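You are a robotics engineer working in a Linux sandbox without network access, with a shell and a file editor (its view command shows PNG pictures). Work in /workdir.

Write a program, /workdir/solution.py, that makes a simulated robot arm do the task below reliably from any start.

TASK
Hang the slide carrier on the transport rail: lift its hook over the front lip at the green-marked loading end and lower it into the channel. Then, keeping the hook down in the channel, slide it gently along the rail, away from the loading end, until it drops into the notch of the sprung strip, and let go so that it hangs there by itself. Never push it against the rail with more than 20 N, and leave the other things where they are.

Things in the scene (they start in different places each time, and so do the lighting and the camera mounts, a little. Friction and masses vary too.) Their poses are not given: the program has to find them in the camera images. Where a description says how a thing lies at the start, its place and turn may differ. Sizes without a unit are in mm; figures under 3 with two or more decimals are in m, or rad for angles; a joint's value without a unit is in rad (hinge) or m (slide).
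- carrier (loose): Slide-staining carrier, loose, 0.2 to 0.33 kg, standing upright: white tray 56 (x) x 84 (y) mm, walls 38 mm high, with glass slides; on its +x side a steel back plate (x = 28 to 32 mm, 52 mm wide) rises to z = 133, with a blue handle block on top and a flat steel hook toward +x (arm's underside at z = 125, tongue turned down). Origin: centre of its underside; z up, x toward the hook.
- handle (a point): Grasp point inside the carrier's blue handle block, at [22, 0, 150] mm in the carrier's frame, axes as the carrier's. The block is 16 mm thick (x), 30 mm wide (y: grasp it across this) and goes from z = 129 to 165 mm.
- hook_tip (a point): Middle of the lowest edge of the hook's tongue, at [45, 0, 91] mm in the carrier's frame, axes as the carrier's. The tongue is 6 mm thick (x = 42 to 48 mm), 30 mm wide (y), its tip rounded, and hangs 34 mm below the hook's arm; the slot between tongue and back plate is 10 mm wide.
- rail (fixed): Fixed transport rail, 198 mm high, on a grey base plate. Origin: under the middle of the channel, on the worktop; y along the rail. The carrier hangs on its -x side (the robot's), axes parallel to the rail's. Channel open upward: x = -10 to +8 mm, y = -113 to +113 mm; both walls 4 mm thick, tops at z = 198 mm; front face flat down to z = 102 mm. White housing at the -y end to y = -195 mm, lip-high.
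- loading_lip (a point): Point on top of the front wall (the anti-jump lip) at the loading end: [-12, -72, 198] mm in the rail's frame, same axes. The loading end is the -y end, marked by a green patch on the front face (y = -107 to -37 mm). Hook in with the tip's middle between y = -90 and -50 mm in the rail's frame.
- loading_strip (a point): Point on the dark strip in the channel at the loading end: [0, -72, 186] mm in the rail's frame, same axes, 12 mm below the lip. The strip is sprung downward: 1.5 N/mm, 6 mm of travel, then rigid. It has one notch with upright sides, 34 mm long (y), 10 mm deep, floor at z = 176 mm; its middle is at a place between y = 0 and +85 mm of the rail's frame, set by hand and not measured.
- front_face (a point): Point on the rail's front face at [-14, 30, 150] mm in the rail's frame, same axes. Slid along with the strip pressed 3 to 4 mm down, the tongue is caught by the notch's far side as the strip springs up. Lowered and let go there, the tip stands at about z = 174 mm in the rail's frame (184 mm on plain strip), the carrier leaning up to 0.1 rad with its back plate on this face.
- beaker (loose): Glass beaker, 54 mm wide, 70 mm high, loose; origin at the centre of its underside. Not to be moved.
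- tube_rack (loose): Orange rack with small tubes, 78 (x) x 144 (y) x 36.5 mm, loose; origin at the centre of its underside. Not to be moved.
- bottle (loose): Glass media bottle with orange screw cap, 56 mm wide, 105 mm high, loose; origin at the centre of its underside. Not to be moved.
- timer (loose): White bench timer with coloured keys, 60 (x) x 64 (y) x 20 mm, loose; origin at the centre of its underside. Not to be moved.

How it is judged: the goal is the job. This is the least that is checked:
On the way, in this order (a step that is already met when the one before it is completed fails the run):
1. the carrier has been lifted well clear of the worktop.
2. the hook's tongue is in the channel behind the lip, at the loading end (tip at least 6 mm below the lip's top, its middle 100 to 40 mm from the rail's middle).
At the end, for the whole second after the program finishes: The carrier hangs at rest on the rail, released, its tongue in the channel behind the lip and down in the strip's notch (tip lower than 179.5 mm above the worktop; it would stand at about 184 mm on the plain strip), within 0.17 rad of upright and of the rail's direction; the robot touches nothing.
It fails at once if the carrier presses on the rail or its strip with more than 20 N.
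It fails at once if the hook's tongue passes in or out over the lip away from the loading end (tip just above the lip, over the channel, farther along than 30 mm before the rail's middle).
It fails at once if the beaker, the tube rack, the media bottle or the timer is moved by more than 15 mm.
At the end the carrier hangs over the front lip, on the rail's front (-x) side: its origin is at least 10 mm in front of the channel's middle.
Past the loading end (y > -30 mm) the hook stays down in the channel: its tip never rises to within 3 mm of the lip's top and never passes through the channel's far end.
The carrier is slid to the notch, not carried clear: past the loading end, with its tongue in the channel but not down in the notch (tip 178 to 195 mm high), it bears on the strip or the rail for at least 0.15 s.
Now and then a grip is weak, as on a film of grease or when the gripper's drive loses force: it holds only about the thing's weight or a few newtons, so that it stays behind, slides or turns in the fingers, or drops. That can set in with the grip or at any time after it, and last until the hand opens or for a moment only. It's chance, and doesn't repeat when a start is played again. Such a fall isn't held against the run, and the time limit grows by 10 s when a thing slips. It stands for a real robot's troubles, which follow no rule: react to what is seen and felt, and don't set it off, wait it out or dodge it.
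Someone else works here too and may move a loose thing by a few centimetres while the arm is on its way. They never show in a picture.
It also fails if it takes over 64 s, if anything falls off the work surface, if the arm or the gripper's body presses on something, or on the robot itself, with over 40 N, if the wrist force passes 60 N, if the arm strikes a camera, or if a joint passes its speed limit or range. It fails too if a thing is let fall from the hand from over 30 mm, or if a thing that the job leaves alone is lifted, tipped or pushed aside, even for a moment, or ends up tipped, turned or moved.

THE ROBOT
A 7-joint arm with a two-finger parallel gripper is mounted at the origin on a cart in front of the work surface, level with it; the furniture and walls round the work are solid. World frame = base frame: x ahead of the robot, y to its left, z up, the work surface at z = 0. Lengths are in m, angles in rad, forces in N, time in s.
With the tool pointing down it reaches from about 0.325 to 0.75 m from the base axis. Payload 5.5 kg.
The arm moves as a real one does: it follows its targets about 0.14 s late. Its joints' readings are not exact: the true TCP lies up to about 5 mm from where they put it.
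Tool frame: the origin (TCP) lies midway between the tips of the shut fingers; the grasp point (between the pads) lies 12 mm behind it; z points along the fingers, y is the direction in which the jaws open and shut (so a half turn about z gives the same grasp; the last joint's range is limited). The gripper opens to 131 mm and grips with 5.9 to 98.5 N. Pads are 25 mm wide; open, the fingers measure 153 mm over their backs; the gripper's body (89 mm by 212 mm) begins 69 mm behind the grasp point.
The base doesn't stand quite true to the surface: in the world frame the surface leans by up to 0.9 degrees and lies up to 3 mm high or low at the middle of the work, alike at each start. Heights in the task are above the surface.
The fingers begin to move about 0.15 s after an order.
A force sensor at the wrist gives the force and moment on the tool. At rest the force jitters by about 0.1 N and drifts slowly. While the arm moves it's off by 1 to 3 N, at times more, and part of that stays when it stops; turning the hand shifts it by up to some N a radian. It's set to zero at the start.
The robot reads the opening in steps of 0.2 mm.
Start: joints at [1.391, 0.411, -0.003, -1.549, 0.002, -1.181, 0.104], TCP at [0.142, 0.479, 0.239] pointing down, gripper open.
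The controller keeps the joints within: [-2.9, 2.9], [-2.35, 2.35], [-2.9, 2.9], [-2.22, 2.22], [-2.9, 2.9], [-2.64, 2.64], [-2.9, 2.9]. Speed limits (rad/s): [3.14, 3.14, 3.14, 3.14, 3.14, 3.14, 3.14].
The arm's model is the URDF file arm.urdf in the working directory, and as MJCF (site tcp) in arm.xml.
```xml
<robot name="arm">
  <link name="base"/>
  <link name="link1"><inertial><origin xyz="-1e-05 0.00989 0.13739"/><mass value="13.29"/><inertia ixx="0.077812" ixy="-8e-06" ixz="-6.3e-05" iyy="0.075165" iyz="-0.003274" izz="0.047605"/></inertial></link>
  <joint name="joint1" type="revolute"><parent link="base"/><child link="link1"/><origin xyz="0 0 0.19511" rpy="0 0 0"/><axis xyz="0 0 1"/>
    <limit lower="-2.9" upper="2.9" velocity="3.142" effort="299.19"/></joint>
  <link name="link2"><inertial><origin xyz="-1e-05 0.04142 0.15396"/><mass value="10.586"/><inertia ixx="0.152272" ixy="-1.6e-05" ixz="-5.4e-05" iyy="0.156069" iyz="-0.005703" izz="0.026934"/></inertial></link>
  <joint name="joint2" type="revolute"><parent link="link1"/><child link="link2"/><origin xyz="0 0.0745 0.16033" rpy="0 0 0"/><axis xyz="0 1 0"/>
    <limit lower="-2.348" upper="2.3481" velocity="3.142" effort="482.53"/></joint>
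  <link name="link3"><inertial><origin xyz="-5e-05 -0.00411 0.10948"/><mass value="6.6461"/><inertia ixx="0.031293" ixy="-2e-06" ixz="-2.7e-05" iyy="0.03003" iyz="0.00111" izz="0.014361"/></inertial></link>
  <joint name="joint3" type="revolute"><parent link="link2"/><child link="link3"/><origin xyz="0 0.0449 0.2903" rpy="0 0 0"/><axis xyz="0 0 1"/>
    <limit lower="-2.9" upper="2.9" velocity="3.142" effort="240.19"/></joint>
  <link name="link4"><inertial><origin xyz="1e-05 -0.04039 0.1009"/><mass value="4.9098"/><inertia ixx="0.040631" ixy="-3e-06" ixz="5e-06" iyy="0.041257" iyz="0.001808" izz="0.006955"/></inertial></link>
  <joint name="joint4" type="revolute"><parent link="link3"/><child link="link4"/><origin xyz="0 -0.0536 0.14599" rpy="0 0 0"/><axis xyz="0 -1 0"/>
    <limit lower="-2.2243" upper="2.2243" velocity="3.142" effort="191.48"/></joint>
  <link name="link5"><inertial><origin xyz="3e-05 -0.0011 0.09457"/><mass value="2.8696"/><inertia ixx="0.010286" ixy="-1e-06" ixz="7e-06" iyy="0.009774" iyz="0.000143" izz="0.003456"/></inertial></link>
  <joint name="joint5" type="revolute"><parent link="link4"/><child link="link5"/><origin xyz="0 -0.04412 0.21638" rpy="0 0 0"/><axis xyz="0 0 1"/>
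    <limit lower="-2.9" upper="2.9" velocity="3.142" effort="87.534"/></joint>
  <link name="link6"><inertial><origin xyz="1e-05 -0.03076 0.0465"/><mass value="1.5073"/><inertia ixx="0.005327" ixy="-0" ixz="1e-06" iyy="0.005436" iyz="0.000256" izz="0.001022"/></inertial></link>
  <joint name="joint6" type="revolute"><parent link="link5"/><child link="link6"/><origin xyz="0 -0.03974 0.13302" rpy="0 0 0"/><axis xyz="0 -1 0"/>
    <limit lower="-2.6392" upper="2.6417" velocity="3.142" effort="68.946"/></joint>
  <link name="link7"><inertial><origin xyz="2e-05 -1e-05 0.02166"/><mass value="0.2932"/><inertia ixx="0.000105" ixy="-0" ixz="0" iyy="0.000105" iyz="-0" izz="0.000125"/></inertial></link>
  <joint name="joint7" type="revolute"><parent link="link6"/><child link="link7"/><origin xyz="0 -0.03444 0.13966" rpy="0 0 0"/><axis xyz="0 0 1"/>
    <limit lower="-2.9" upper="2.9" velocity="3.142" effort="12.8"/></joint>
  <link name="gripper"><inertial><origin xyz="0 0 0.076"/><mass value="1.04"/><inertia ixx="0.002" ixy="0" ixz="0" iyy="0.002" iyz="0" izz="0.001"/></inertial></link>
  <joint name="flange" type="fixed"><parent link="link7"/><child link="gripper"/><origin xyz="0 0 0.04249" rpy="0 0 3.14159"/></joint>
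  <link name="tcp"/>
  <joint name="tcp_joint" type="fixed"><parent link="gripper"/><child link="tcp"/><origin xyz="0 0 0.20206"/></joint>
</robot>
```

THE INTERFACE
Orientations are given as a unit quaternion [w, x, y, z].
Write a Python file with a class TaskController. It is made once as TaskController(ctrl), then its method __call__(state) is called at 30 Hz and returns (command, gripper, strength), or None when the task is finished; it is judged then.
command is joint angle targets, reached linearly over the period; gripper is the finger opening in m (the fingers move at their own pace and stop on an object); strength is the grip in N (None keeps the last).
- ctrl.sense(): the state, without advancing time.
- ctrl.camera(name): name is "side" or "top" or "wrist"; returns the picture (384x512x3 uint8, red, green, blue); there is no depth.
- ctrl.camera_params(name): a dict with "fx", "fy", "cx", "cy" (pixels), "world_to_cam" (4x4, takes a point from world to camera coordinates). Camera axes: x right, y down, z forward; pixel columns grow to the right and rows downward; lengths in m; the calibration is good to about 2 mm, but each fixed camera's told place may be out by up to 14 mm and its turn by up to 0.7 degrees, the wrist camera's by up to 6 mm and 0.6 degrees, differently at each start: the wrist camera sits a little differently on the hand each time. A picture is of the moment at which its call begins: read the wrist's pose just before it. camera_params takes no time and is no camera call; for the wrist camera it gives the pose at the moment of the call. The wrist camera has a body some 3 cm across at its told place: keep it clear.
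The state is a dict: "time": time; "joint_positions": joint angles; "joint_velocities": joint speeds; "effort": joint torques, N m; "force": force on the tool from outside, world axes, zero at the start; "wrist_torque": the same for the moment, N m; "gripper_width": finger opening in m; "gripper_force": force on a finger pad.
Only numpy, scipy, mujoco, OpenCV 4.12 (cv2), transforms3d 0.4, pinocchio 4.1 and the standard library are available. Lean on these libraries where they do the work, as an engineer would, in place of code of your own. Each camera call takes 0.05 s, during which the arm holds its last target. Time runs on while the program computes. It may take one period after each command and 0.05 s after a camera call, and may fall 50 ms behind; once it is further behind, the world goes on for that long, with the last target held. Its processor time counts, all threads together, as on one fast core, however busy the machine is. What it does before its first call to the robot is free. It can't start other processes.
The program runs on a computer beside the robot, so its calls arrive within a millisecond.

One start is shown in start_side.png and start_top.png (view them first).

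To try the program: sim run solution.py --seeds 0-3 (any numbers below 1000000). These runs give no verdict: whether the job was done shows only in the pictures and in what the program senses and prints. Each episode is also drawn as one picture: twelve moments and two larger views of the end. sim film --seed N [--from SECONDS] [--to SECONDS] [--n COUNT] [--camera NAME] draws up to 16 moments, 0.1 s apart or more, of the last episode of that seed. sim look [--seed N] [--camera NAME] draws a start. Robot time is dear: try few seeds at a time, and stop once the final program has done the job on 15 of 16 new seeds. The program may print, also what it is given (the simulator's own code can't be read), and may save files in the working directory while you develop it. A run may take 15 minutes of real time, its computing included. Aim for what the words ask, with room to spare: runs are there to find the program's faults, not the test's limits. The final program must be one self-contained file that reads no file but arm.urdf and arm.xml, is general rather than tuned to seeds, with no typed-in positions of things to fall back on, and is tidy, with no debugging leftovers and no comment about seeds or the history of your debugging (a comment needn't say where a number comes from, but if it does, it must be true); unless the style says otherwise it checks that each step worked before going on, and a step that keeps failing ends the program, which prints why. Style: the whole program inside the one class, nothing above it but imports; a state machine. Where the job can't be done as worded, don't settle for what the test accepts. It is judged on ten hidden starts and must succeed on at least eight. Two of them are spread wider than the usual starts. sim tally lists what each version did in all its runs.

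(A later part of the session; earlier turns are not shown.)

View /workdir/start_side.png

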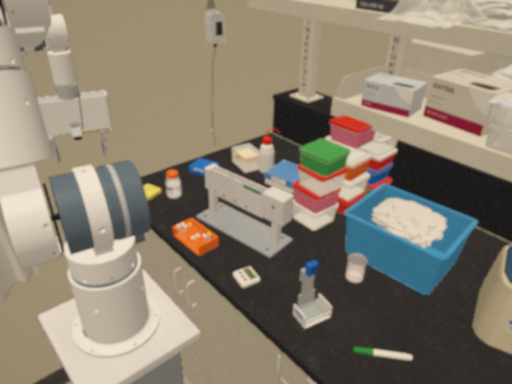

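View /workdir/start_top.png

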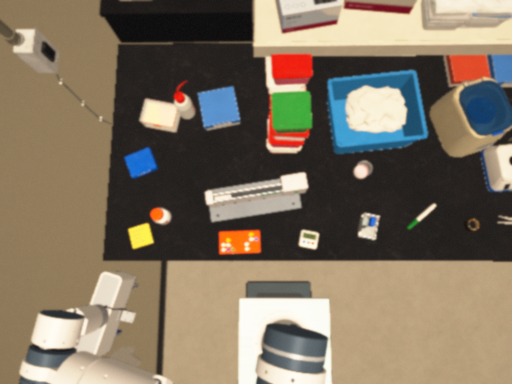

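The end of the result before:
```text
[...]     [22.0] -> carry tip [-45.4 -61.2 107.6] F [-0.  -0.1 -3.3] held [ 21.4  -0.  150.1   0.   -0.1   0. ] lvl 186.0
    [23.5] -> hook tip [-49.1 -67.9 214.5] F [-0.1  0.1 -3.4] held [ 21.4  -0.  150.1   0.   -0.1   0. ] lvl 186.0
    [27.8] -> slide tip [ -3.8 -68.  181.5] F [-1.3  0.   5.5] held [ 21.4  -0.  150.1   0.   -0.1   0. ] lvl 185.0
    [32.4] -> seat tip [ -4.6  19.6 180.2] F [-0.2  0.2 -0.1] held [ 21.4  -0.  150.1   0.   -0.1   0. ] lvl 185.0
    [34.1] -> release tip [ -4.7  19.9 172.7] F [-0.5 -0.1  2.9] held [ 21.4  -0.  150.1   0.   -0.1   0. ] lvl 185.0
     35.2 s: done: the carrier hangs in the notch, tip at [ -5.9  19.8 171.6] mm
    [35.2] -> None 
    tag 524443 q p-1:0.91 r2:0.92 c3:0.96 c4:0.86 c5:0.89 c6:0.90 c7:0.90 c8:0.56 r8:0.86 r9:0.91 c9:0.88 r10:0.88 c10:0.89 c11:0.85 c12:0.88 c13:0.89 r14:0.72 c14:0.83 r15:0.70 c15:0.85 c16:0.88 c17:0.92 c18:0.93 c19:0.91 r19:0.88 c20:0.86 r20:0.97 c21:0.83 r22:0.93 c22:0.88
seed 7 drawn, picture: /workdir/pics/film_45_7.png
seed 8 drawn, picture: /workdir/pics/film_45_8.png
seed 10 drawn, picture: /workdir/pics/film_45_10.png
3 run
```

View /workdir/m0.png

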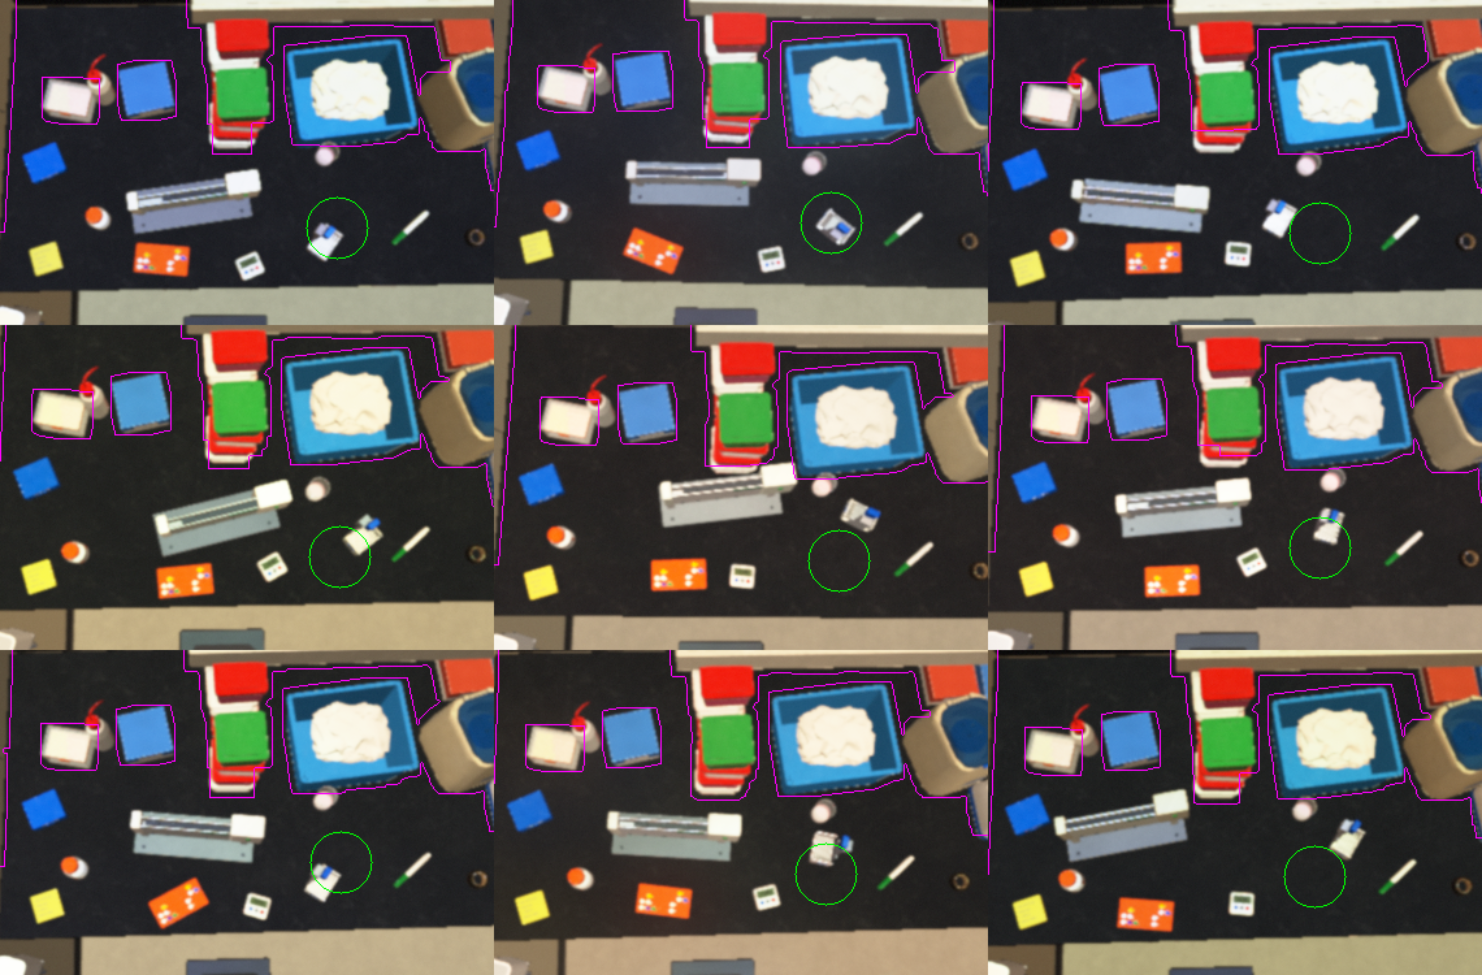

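```bash
cd /workdir; sim film --seed 7 --from 23 --to 26.4 --n 8 --camera wrist; dev/py "
L,V,F=load(537172)
for st,q,n,f,tip,_ in L[::4]:
  if 14<st['time']<31.5: print(round(st['time'],1),n,sh(s.forward(st['joint_positions'])),st['force'],round(st['gripper_width']*1000,1),round(st['gripper_force'],1))
for i in range(9,14):
  f=max([f for f in F if f[1]==i and f[0]=='car'],key=lambda f:f[3]);print(i,sh(f[2]),f[2][2,:3])
sheet(537172,[9,10,11,12,13],crop=(0,300,60,480),S=1)
"
```

View /workdir/pics/film_45_7.png

View /workdir/m.png

```text
picture: /workdir/pics/part_1_7.png
14.1 locate [ 429.75  206.55  261.33 -179.87   -8.65   25.57] [-0.14  0.63 -0.29] 131.0 0.0
14.5 fetch [ 429.44  205.63  260.32 -179.98   -8.62   25.57] [-0.06  0.77  0.07] 131.0 0.0
14.6 fetch [430.11 204.86 260.51 179.88  -8.65  25.37] [-0.4   0.78 -0.01] 130.0 0.0
14.7 fetch [438.49 201.95 254.93 178.08  -8.16  24.31] [-0.95  0.22  0.28] 105.6 0.0
14.9 fetch [459.46 199.48 239.45 174.23  -7.35  22.61] [-0.53  0.31 -1.49] 78.9 0.0
15.0 fetch [476.5  197.75 223.34 170.79  -6.83  21.41] [ 0.32  0.64 -0.2 ] 75.2 0.0
15.1 fetch [482.73 196.98 218.73 169.65  -6.86  20.87] [-0.1  1.  -0.7] 75.0 0.0
15.3 fetch [488.3  198.31 217.63 169.59  -7.55  20.72] [0.   0.92 0.94] 75.0 0.0
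15.4 fetch [493.03 198.9  199.15 169.63  -7.78  20.91] [-0.37  1.46  0.69] 75.0 0.0
15.5 fetch [499.37 194.35 165.27 169.58  -7.72  20.9 ] [-0.08  1.36  1.29] 75.0 0.0
15.7 fetch [505.99 188.69 125.89 169.52  -7.54  20.88] [0.87 1.68 0.1 ] 75.0 0.0
15.8 fetch [510.68 183.8   93.71 169.48  -7.31  20.86] [ 0.13 -0.   -0.94] 75.0 0.0
15.9 fetch [512.79 181.23  77.63 169.47  -7.2   20.85] [ 0.2   0.58 -1.02] 75.0 0.0
16.1 fetch [513.93 180.18  75.3  169.48  -7.33  20.78] [-0.28  0.61  0.17] 75.0 0.0
16.2 fetch [515.16 179.46  71.89 169.5   -7.44  20.74] [-0.14  0.68  0.65] 75.0 0.0
16.3 fetch [515.63 177.19  62.66 169.46  -7.25  20.69] [ 0.09  0.78 -0.11] 75.0 0.0
16.5 fetch [515.86 175.35  55.49 169.42  -7.08  20.65] [-0.29  1.07 -0.57] 75.0 0.0
16.6 fetch [516.47 175.37  54.47 169.43  -7.14  20.65] [-0.26  0.81  0.06] 75.0 0.0
16.7 fetch [516.63 175.43  54.48 169.44  -7.16  20.65] [-0.14  0.64 -0.06] 69.9 0.0
16.9 fetch [516.67 175.51  54.49 169.44  -7.17  20.65] [-0.2   0.77 -0.17] 41.9 0.0
17.0 fetch [516.71 175.42  54.55 169.44  -7.18  20.65] [0.16 0.76 0.32] 37.2 44.8
17.1 fetch [516.66 175.38  54.52 169.43  -7.17  20.65] [0.31 0.75 1.09] 37.2 44.8
17.3 fetch [514.75 173.78  55.07 169.28  -6.86  20.6 ] [ 0.99  2.48 -4.15] 37.2 44.8
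17.4 fetch [511.87 167.1   77.68 168.49  -6.34  20.36] [ 0.93  0.62 -3.7 ] 37.2 44.8
17.5 fetch [514.19 166.65 128.44 167.96  -6.72  20.11] [-0.76 -0.35 -3.39] 37.2 44.8
17.7 fetch [516.51 166.12 190.65 167.92  -7.07  19.87] [-0.48  0.2  -0.71] 37.2 44.8
17.8 fetch [517.12 169.12 241.75 168.49  -7.25  20.11] [ 0.18  1.46 -0.97] 37.2 44.8
17.9 fetch [516.94 168.7  267.04 168.86  -7.17  20.17] [-0.03  0.27 -0.06] 37.2 44.8
18.1 fetch [515.4  170.46 270.99 169.12  -6.87  20.43] [-0.09  1.15 -2.33] 37.2 44.8
18.2 fetch [515.91 168.45 273.05 169.39  -6.94  20.73] [ 0.91  2.48 -2.17] 37.2 44.8
18.3 fetch [513.05 146.71 274.13 169.63  -6.68  20.79] [-1.06  2.4  -2.2 ] 37.2 44.8
18.5 fetch [508.36 104.67 274.57 170.02  -6.31  20.83] [-0.6   1.68 -2.49] 37.2 44.8
18.6 fetch [501.55  42.94 275.33 170.51  -6.01  20.81] [ 0.85  2.39 -1.8 ] 37.2 44.8
18.7 fetch [492.74 -33.17 276.11 170.93  -5.94  20.69] [ 0.09  0.   -2.6 ] 37.2 44.8
18.9 fetch [ 481.99 -115.45  276.16  171.08   -6.08   20.46] [ 2.56 -0.99 -0.79] 37.2 44.8
19.0 fetch [ 469.45 -193.41  277.75  170.85   -6.46   20.24] [-0.24  0.12  0.33] 37.2 44.8
19.1 fetch [ 460.19 -259.77  277.52  170.38   -6.74   20.09] [-1.08 -1.36 -1.26] 37.2 44.8
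19.3 fetch [ 453.66 -308.1   276.8   169.84   -6.94   20.04] [-0.18 -0.91 -2.58] 37.2 44.8
19.4 fetch [ 450.62 -335.66  276.53  169.4    -7.1    20.09] [-0.34 -0.48 -1.45] 37.2 44.8
19.5 fetch [ 451.34 -343.64  276.09  169.32   -7.16   20.37] [ 0.09  0.09 -2.23] 37.2 44.8
19.7 fetch [ 453.24 -343.12  274.16  169.41   -7.16   20.67] [-1.81  2.64 -1.48] 37.2 44.8
19.8 fetch [ 457.47 -345.46  258.82  168.94   -7.53   20.79] [0.08 1.24 0.54] 37.2 44.8
19.9 fetch [ 458.13 -345.46  216.41  168.99   -7.54   20.89] [-0.13  1.14 -0.68] 37.2 44.8
20.1 fetch [ 458.23 -344.71  158.54  169.23   -7.51   20.79] [ 0.11  1.4  -1.38] 37.2 44.8
20.2 fetch [ 457.06 -343.03  104.54  169.59   -7.38   20.71] [-0.08  0.77 -4.7 ] 37.2 44.8
20.3 fetch [ 455.81 -341.63   72.32  169.84   -7.27   20.66] [-0.05  0.16 -4.31] 37.2 44.8
20.5 fetch [ 456.45 -342.41   65.04  169.65   -7.35   20.71] [-0.63  0.64 -2.96] 37.2 44.8
20.6 fetch [ 456.57 -343.24   65.25  169.45   -7.37   20.75] [ 0.05  0.82 -2.45] 37.2 44.8
20.7 fetch [ 455.55 -344.     65.19  169.36   -7.32   20.7 ] [-0.54  0.95 -2.26] 37.2 44.8
20.9 fetch [ 455.5  -344.36   61.47  169.29   -7.32   20.71] [-0.07  0.76 -1.68] 37.2 44.8
21.0 fetch [ 456.59 -347.07   56.28  168.99   -7.39   20.66] [-5.84  2.14 39.38] 36.7 45.0
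21.1 fetch [ 456.84 -347.65   55.82  168.91   -7.36   20.73] [ 3.77 -3.56  4.07] 37.5 0.1
21.3 fetch [ 455.66 -346.54   54.84  169.06   -7.27   20.71] [ 1.17 -0.84  2.23] 62.0 0.0
21.4 fetch [ 454.   -345.44   53.86  169.3    -7.11   20.65] [ 0.39 -0.    0.65] 74.2 0.0
21.5 fetch [ 450.18 -343.09   60.79  169.63   -6.85   20.58] [-0.44  0.53 -1.68] 75.0 0.0
21.7 fetch [ 445.79 -340.08   92.    169.46   -6.92   20.6 ] [ 0.43  0.95 -0.3 ] 75.0 0.0
21.8 fetch [ 437.95 -335.21  128.48  169.34   -6.93   20.57] [-0.68  1.32  0.41] 75.0 0.0
21.9 fetch [ 435.45 -333.6   149.44  169.08   -7.11   20.58] [-0.59  0.61  1.86] 75.0 0.0
22.1 fetch [ 434.21 -332.87  151.18  169.26   -6.96   20.6 ] [-0.33  0.51 -0.64] 80.1 0.0
22.2 stand_up [ 434.76 -332.75  151.66  169.28   -7.02   20.58] [-0.21  0.35 -0.18] 108.0 0.0
22.4 stand_up [ 435.43 -332.52  151.91  169.29   -7.06   20.66] [-0.24  0.53 -0.29] 130.4 0.0
22.5 stand_up [ 435.48 -330.89  151.98  169.34   -6.72   22.09] [-0.45  0.55 -0.38] 112.8 0.0
22.7 stand_up [ 435.25 -324.17  152.49  169.59   -5.4    27.5 ] [ 0.41  0.37 -0.23] 82.9 0.0
22.8 stand_up [ 435.46 -310.6   154.01  170.42   -3.14   38.15] [ 0.38 -0.89 -0.47] 75.5 0.0
22.9 stand_up [ 436.24 -291.45  156.3   172.22   -0.77   53.22] [-0.17  0.32  0.37] 75.0 0.0
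23.1 stand_up [ 436.11 -269.03  156.17  175.07    0.59   70.37] [-0.72  0.66 -0.84] 75.0 0.0
23.2 stand_up [ 436.03 -248.03  155.93  177.7     0.46   86.52] [-0.22  0.4   0.14] 75.0 0.0
23.3 stand_up [ 435.91 -232.04  155.72  179.37   -0.46   98.81] [-0.14 -0.82 -0.78] 75.0 0.0
23.5 stand_up [ 435.75 -223.1   155.59 -179.89   -1.25  105.74] [ 0.86 -0.03  0.16] 75.0 0.0
23.6 stand_up [ 435.45 -220.47  155.5  -179.68   -1.54  108.06] [ 0.37 -0.01  0.57] 75.0 0.0
23.7 stand_up [ 435.79 -220.46  152.17 -179.6    -1.63  108.47] [-0.35  0.27  1.22] 75.0 0.0
23.9 stand_up [ 437.36 -220.54  132.87 -179.75   -1.51  108.56] [ 0.27 -0.84  0.48] 75.0 0.0
24.0 stand_up [ 436.51 -219.39   97.64 -179.67   -1.59  108.58] [ 0.23 -0.8   0.66] 75.0 0.0
24.1 stand_up [ 434.4  -217.84   59.52 -179.48   -1.78  108.56] [ 0.36 -0.84 -0.6 ] 75.0 0.0
24.3 stand_up [ 432.66 -216.32   34.67 -179.31   -1.95  108.58] [ 0.32  0.04 -1.39] 75.0 0.0
24.4 stand_up [ 432.73 -216.24   28.38 -179.39   -1.87  108.6 ] [ 0.05 -0.11 -0.14] 75.0 0.0
24.5 stand_up [ 433.97 -216.43   26.4  -179.59   -1.69  108.63] [ 0.83 -0.1   0.94] 75.0 0.0
24.7 stand_up [ 432.81 -215.76   18.13 -179.5    -1.77  108.62] [ 0.81 -0.24 -0.2 ] 75.0 0.0
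24.8 stand_up [ 431.21 -215.04    9.66 -179.35   -1.91  108.61] [-0.06 -0.4  -0.61] 75.0 0.0
24.9 stand_up [ 431.18 -215.02    7.28 -179.35   -1.9   108.61] [ 0.56 -0.16 -0.1 ] 75.0 0.0
25.1 stand_up [ 431.56 -215.12    7.29 -179.39   -1.86  108.62] [0.77 0.07 0.17] 74.1 0.0
25.2 stand_up [ 431.49 -215.09    7.27 -179.39   -1.86  108.61] [ 0.63 -0.    0.1 ] 49.6 0.0
25.3 stand_up [ 431.46 -215.08    7.25 -179.39   -1.86  108.61] [ 0.8  -0.06  0.08] 18.6 0.0
25.5 stand_up [ 431.47 -215.06    7.25 -179.39   -1.86  108.62] [ 0.75 -0.02 -0.33] 16.0 5.9
25.6 stand_up [ 431.47 -215.06    7.25 -179.39   -1.86  108.62] [ 0.84 -0.15 -0.17] 16.0 5.9
25.7 stand_up [ 431.48 -215.06    7.25 -179.39   -1.86  108.62] [ 0.7  -0.17 -0.25] 16.0 5.9
25.9 stand_up [ 430.44 -214.52    7.79 -179.28   -1.98  108.62] [ 1.08 -0.42 -1.87] 16.0 5.9
26.0 stand_up [ 429.93 -213.73   16.36 -179.28   -2.    108.62] [ 1.04 -0.16 -1.63] 16.0 5.9
26.1 stand_up [ 429.55 -212.73   31.13 -179.38   -1.93  108.53] [ 0.48  0.42 -2.18] 16.0 5.9
26.3 stand_up [ 429.15 -212.85   50.82 -179.39   -1.73  108.61] [-0.03 -0.86 -2.65] 16.0 5.9
26.4 stand_up [ 429.83 -212.74   74.58 -179.53   -1.49  108.65] [ 1.14 -0.41 -1.71] 16.0 5.9
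26.5 stand_up [ 430.   -212.58  100.81 -179.64   -1.24  108.67] [ 0.71  0.42 -1.57] 16.0 5.9
26.7 stand_up [ 430.18 -212.49  127.68 -179.75   -0.98  108.7 ] [ 0.52  0.26 -2.12] 16.0 5.9
26.8 stand_up [ 430.19 -212.32  152.93 -179.85   -0.75  108.71] [ 0.12  0.81 -2.41] 16.0 5.9
26.9 stand_up [ 430.14 -212.18  174.68 -179.93   -0.55  108.71] [-0.03  0.69 -1.69] 16.0 5.9
27.1 stand_up [ 430.42 -212.57  191.62  180.     -0.34  108.72] [ 0.25 -0.33 -1.92] 16.0 5.9
27.2 stand_up [ 430.89 -214.04  202.68  179.97   -0.13  108.65] [ 0.6  -0.23 -1.68] 16.0 5.9
27.3 stand_up [ 430.94 -214.59  207.84 -180.     -0.07  108.62] [ 0.81  0.23 -2.02] 16.0 5.9
27.5 stand_up [ 430.96 -214.84  209.26 -179.97   -0.06  108.6 ] [ 0.46 -0.1  -2.17] 16.0 5.9
27.6 stand_up [ 433.64 -217.62  210.24  179.8     0.1   108.39] [-0.47  2.64 -0.22] 16.0 5.9
27.7 stand_up [ 439.17 -241.4   197.25  179.75    0.2   106.26] [-0.17  0.79 -2.16] 16.0 5.9
27.9 stand_up [ 442.31 -271.08  178.17 -179.92    0.04  103.58] [ 0.14 -1.71 -2.64] 16.0 5.9
28.0 stand_up [ 443.46 -284.63  168.89 -179.78   -0.06  102.4 ] [-0.04 -1.3  -3.21] 16.0 5.9
28.1 stand_up [ 445.64 -285.94  169.4  -179.98    0.09  102.42] [ 0.53 -0.04 -1.84] 16.0 5.9
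28.3 stand_up [ 445.82 -286.17  169.38  179.99    0.11  102.43] [ 0.27 -0.08 -2.13] 16.0 5.9
28.4 stand_up [ 445.87 -286.29  169.16  179.99    0.11  102.43] [ 0.35 -0.01 -2.09] 16.0 5.9
28.5 stand_up [ 445.43 -286.52  168.44 -179.95    0.05  102.4 ] [ 0.29 -0.34 -2.23] 16.0 5.9
28.7 stand_up [ 446.07 -286.15  167.97 -179.99    0.03  102.45] [ 0.4  -0.01 -2.2 ] 16.0 5.9
28.8 stand_up [ 446.34 -286.33  167.62  179.99    0.04  102.45] [ 0.31 -0.17 -1.99] 16.0 5.9
28.9 stand_up [ 446.92 -286.56  167.06  179.94    0.07  102.46] [ 0.61 -0.09 -2.18] 16.0 5.9
29.1 stand_up [ 447.76 -286.94  166.24  179.87    0.13  102.46] [ 0.45 -0.25 -2.32] 16.0 5.9
29.2 stand_up [ 447.91 -286.99  164.56  179.85    0.14  102.47] [ 0.41  0.36 -1.88] 16.0 5.9
29.3 stand_up [ 446.89 -286.48  161.69  179.95    0.06  102.46] [ 0.57  0.09 -2.16] 16.0 5.9
29.5 stand_up [ 446.58 -286.33  158.84  179.97    0.04  102.46] [ 0.45 -0.32 -1.97] 16.0 5.9
29.6 stand_up [ 446.39 -286.22  155.68  179.99    0.03  102.47] [ 0.48  0.01 -2.27] 16.0 5.9
29.7 stand_up [ 446.3  -286.18  152.27 -180.      0.02  102.47] [ 0.29 -0.12 -2.02] 16.0 5.9
29.9 stand_up [ 446.25 -286.16  148.66 -179.99    0.02  102.47] [ 0.36 -0.67 -1.98] 16.0 5.9
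30.0 stand_up [ 446.82 -286.89  145.67  179.95    0.11  102.5 ] [ 0.87 -1.42  7.48] 16.0 5.9
30.1 stand_up [ 447.2  -287.24  145.2   179.91    0.17  102.5 ] [-0.01 -1.6   8.56] 16.0 5.9
30.3 stand_up [ 446.98 -286.57  144.53  179.94    0.08  102.49] [ 0.72 -0.54 -0.  ] 34.1 0.0
30.4 stand_up [ 446.72 -286.34  144.28  179.97    0.05  102.49] [ 0.23  0.12 -0.32] 64.6 0.0
30.5 stand_up [ 445.96 -286.29  144.39 -179.92    0.01  102.52] [ 0.54 -0.06 -0.85] 74.4 0.0
30.7 stand_up [ 441.15 -283.76  148.96 -179.25   -0.56  102.51] [ 0.27 -0.01 -3.79] 75.0 0.0
30.8 stand_up [ 442.78 -284.68  180.22 -179.39   -0.43  102.51] [ 0.49 -0.26 -1.27] 75.0 0.0
30.9 stand_up [ 444.68 -286.13  218.58 -179.67   -0.13  102.52] [ 1.19 -0.11  1.44] 75.0 0.0
31.1 stand_up [ 445.33 -286.59  239.06 -179.83    0.02  102.52] [0.73 0.03 1.31] 75.0 0.0
31.2 stand_up [ 444.97 -285.66  241.88 -179.73   -0.12  102.57] [ 0.48  0.11 -0.16] 80.1 0.0
31.3 locate [ 445.4  -285.83  243.02 -179.78   -0.08  102.58] [ 0.37 -0.61 -0.09] 108.0 0.0
9 [514.68 160.84  24.24 -90.44   5.47  16.57] [-0.1  -1.   -0.01]
10 [ 525.56  155.69   42.3  -100.56   -7.16   20.65] [ 0.12 -0.98 -0.18]
11 [ 457.76 -361.3    51.91 -102.47    0.62   18.61] [-0.01 -0.98 -0.22]
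12 [ 435.42 -314.99   -2.38   -0.13    0.05   10.43] [-0. -0.  1.]
13 [ 435.89 -314.54   -0.58   -0.43   -0.44    9.8 ] [ 0.01 -0.01  1.  ]
```

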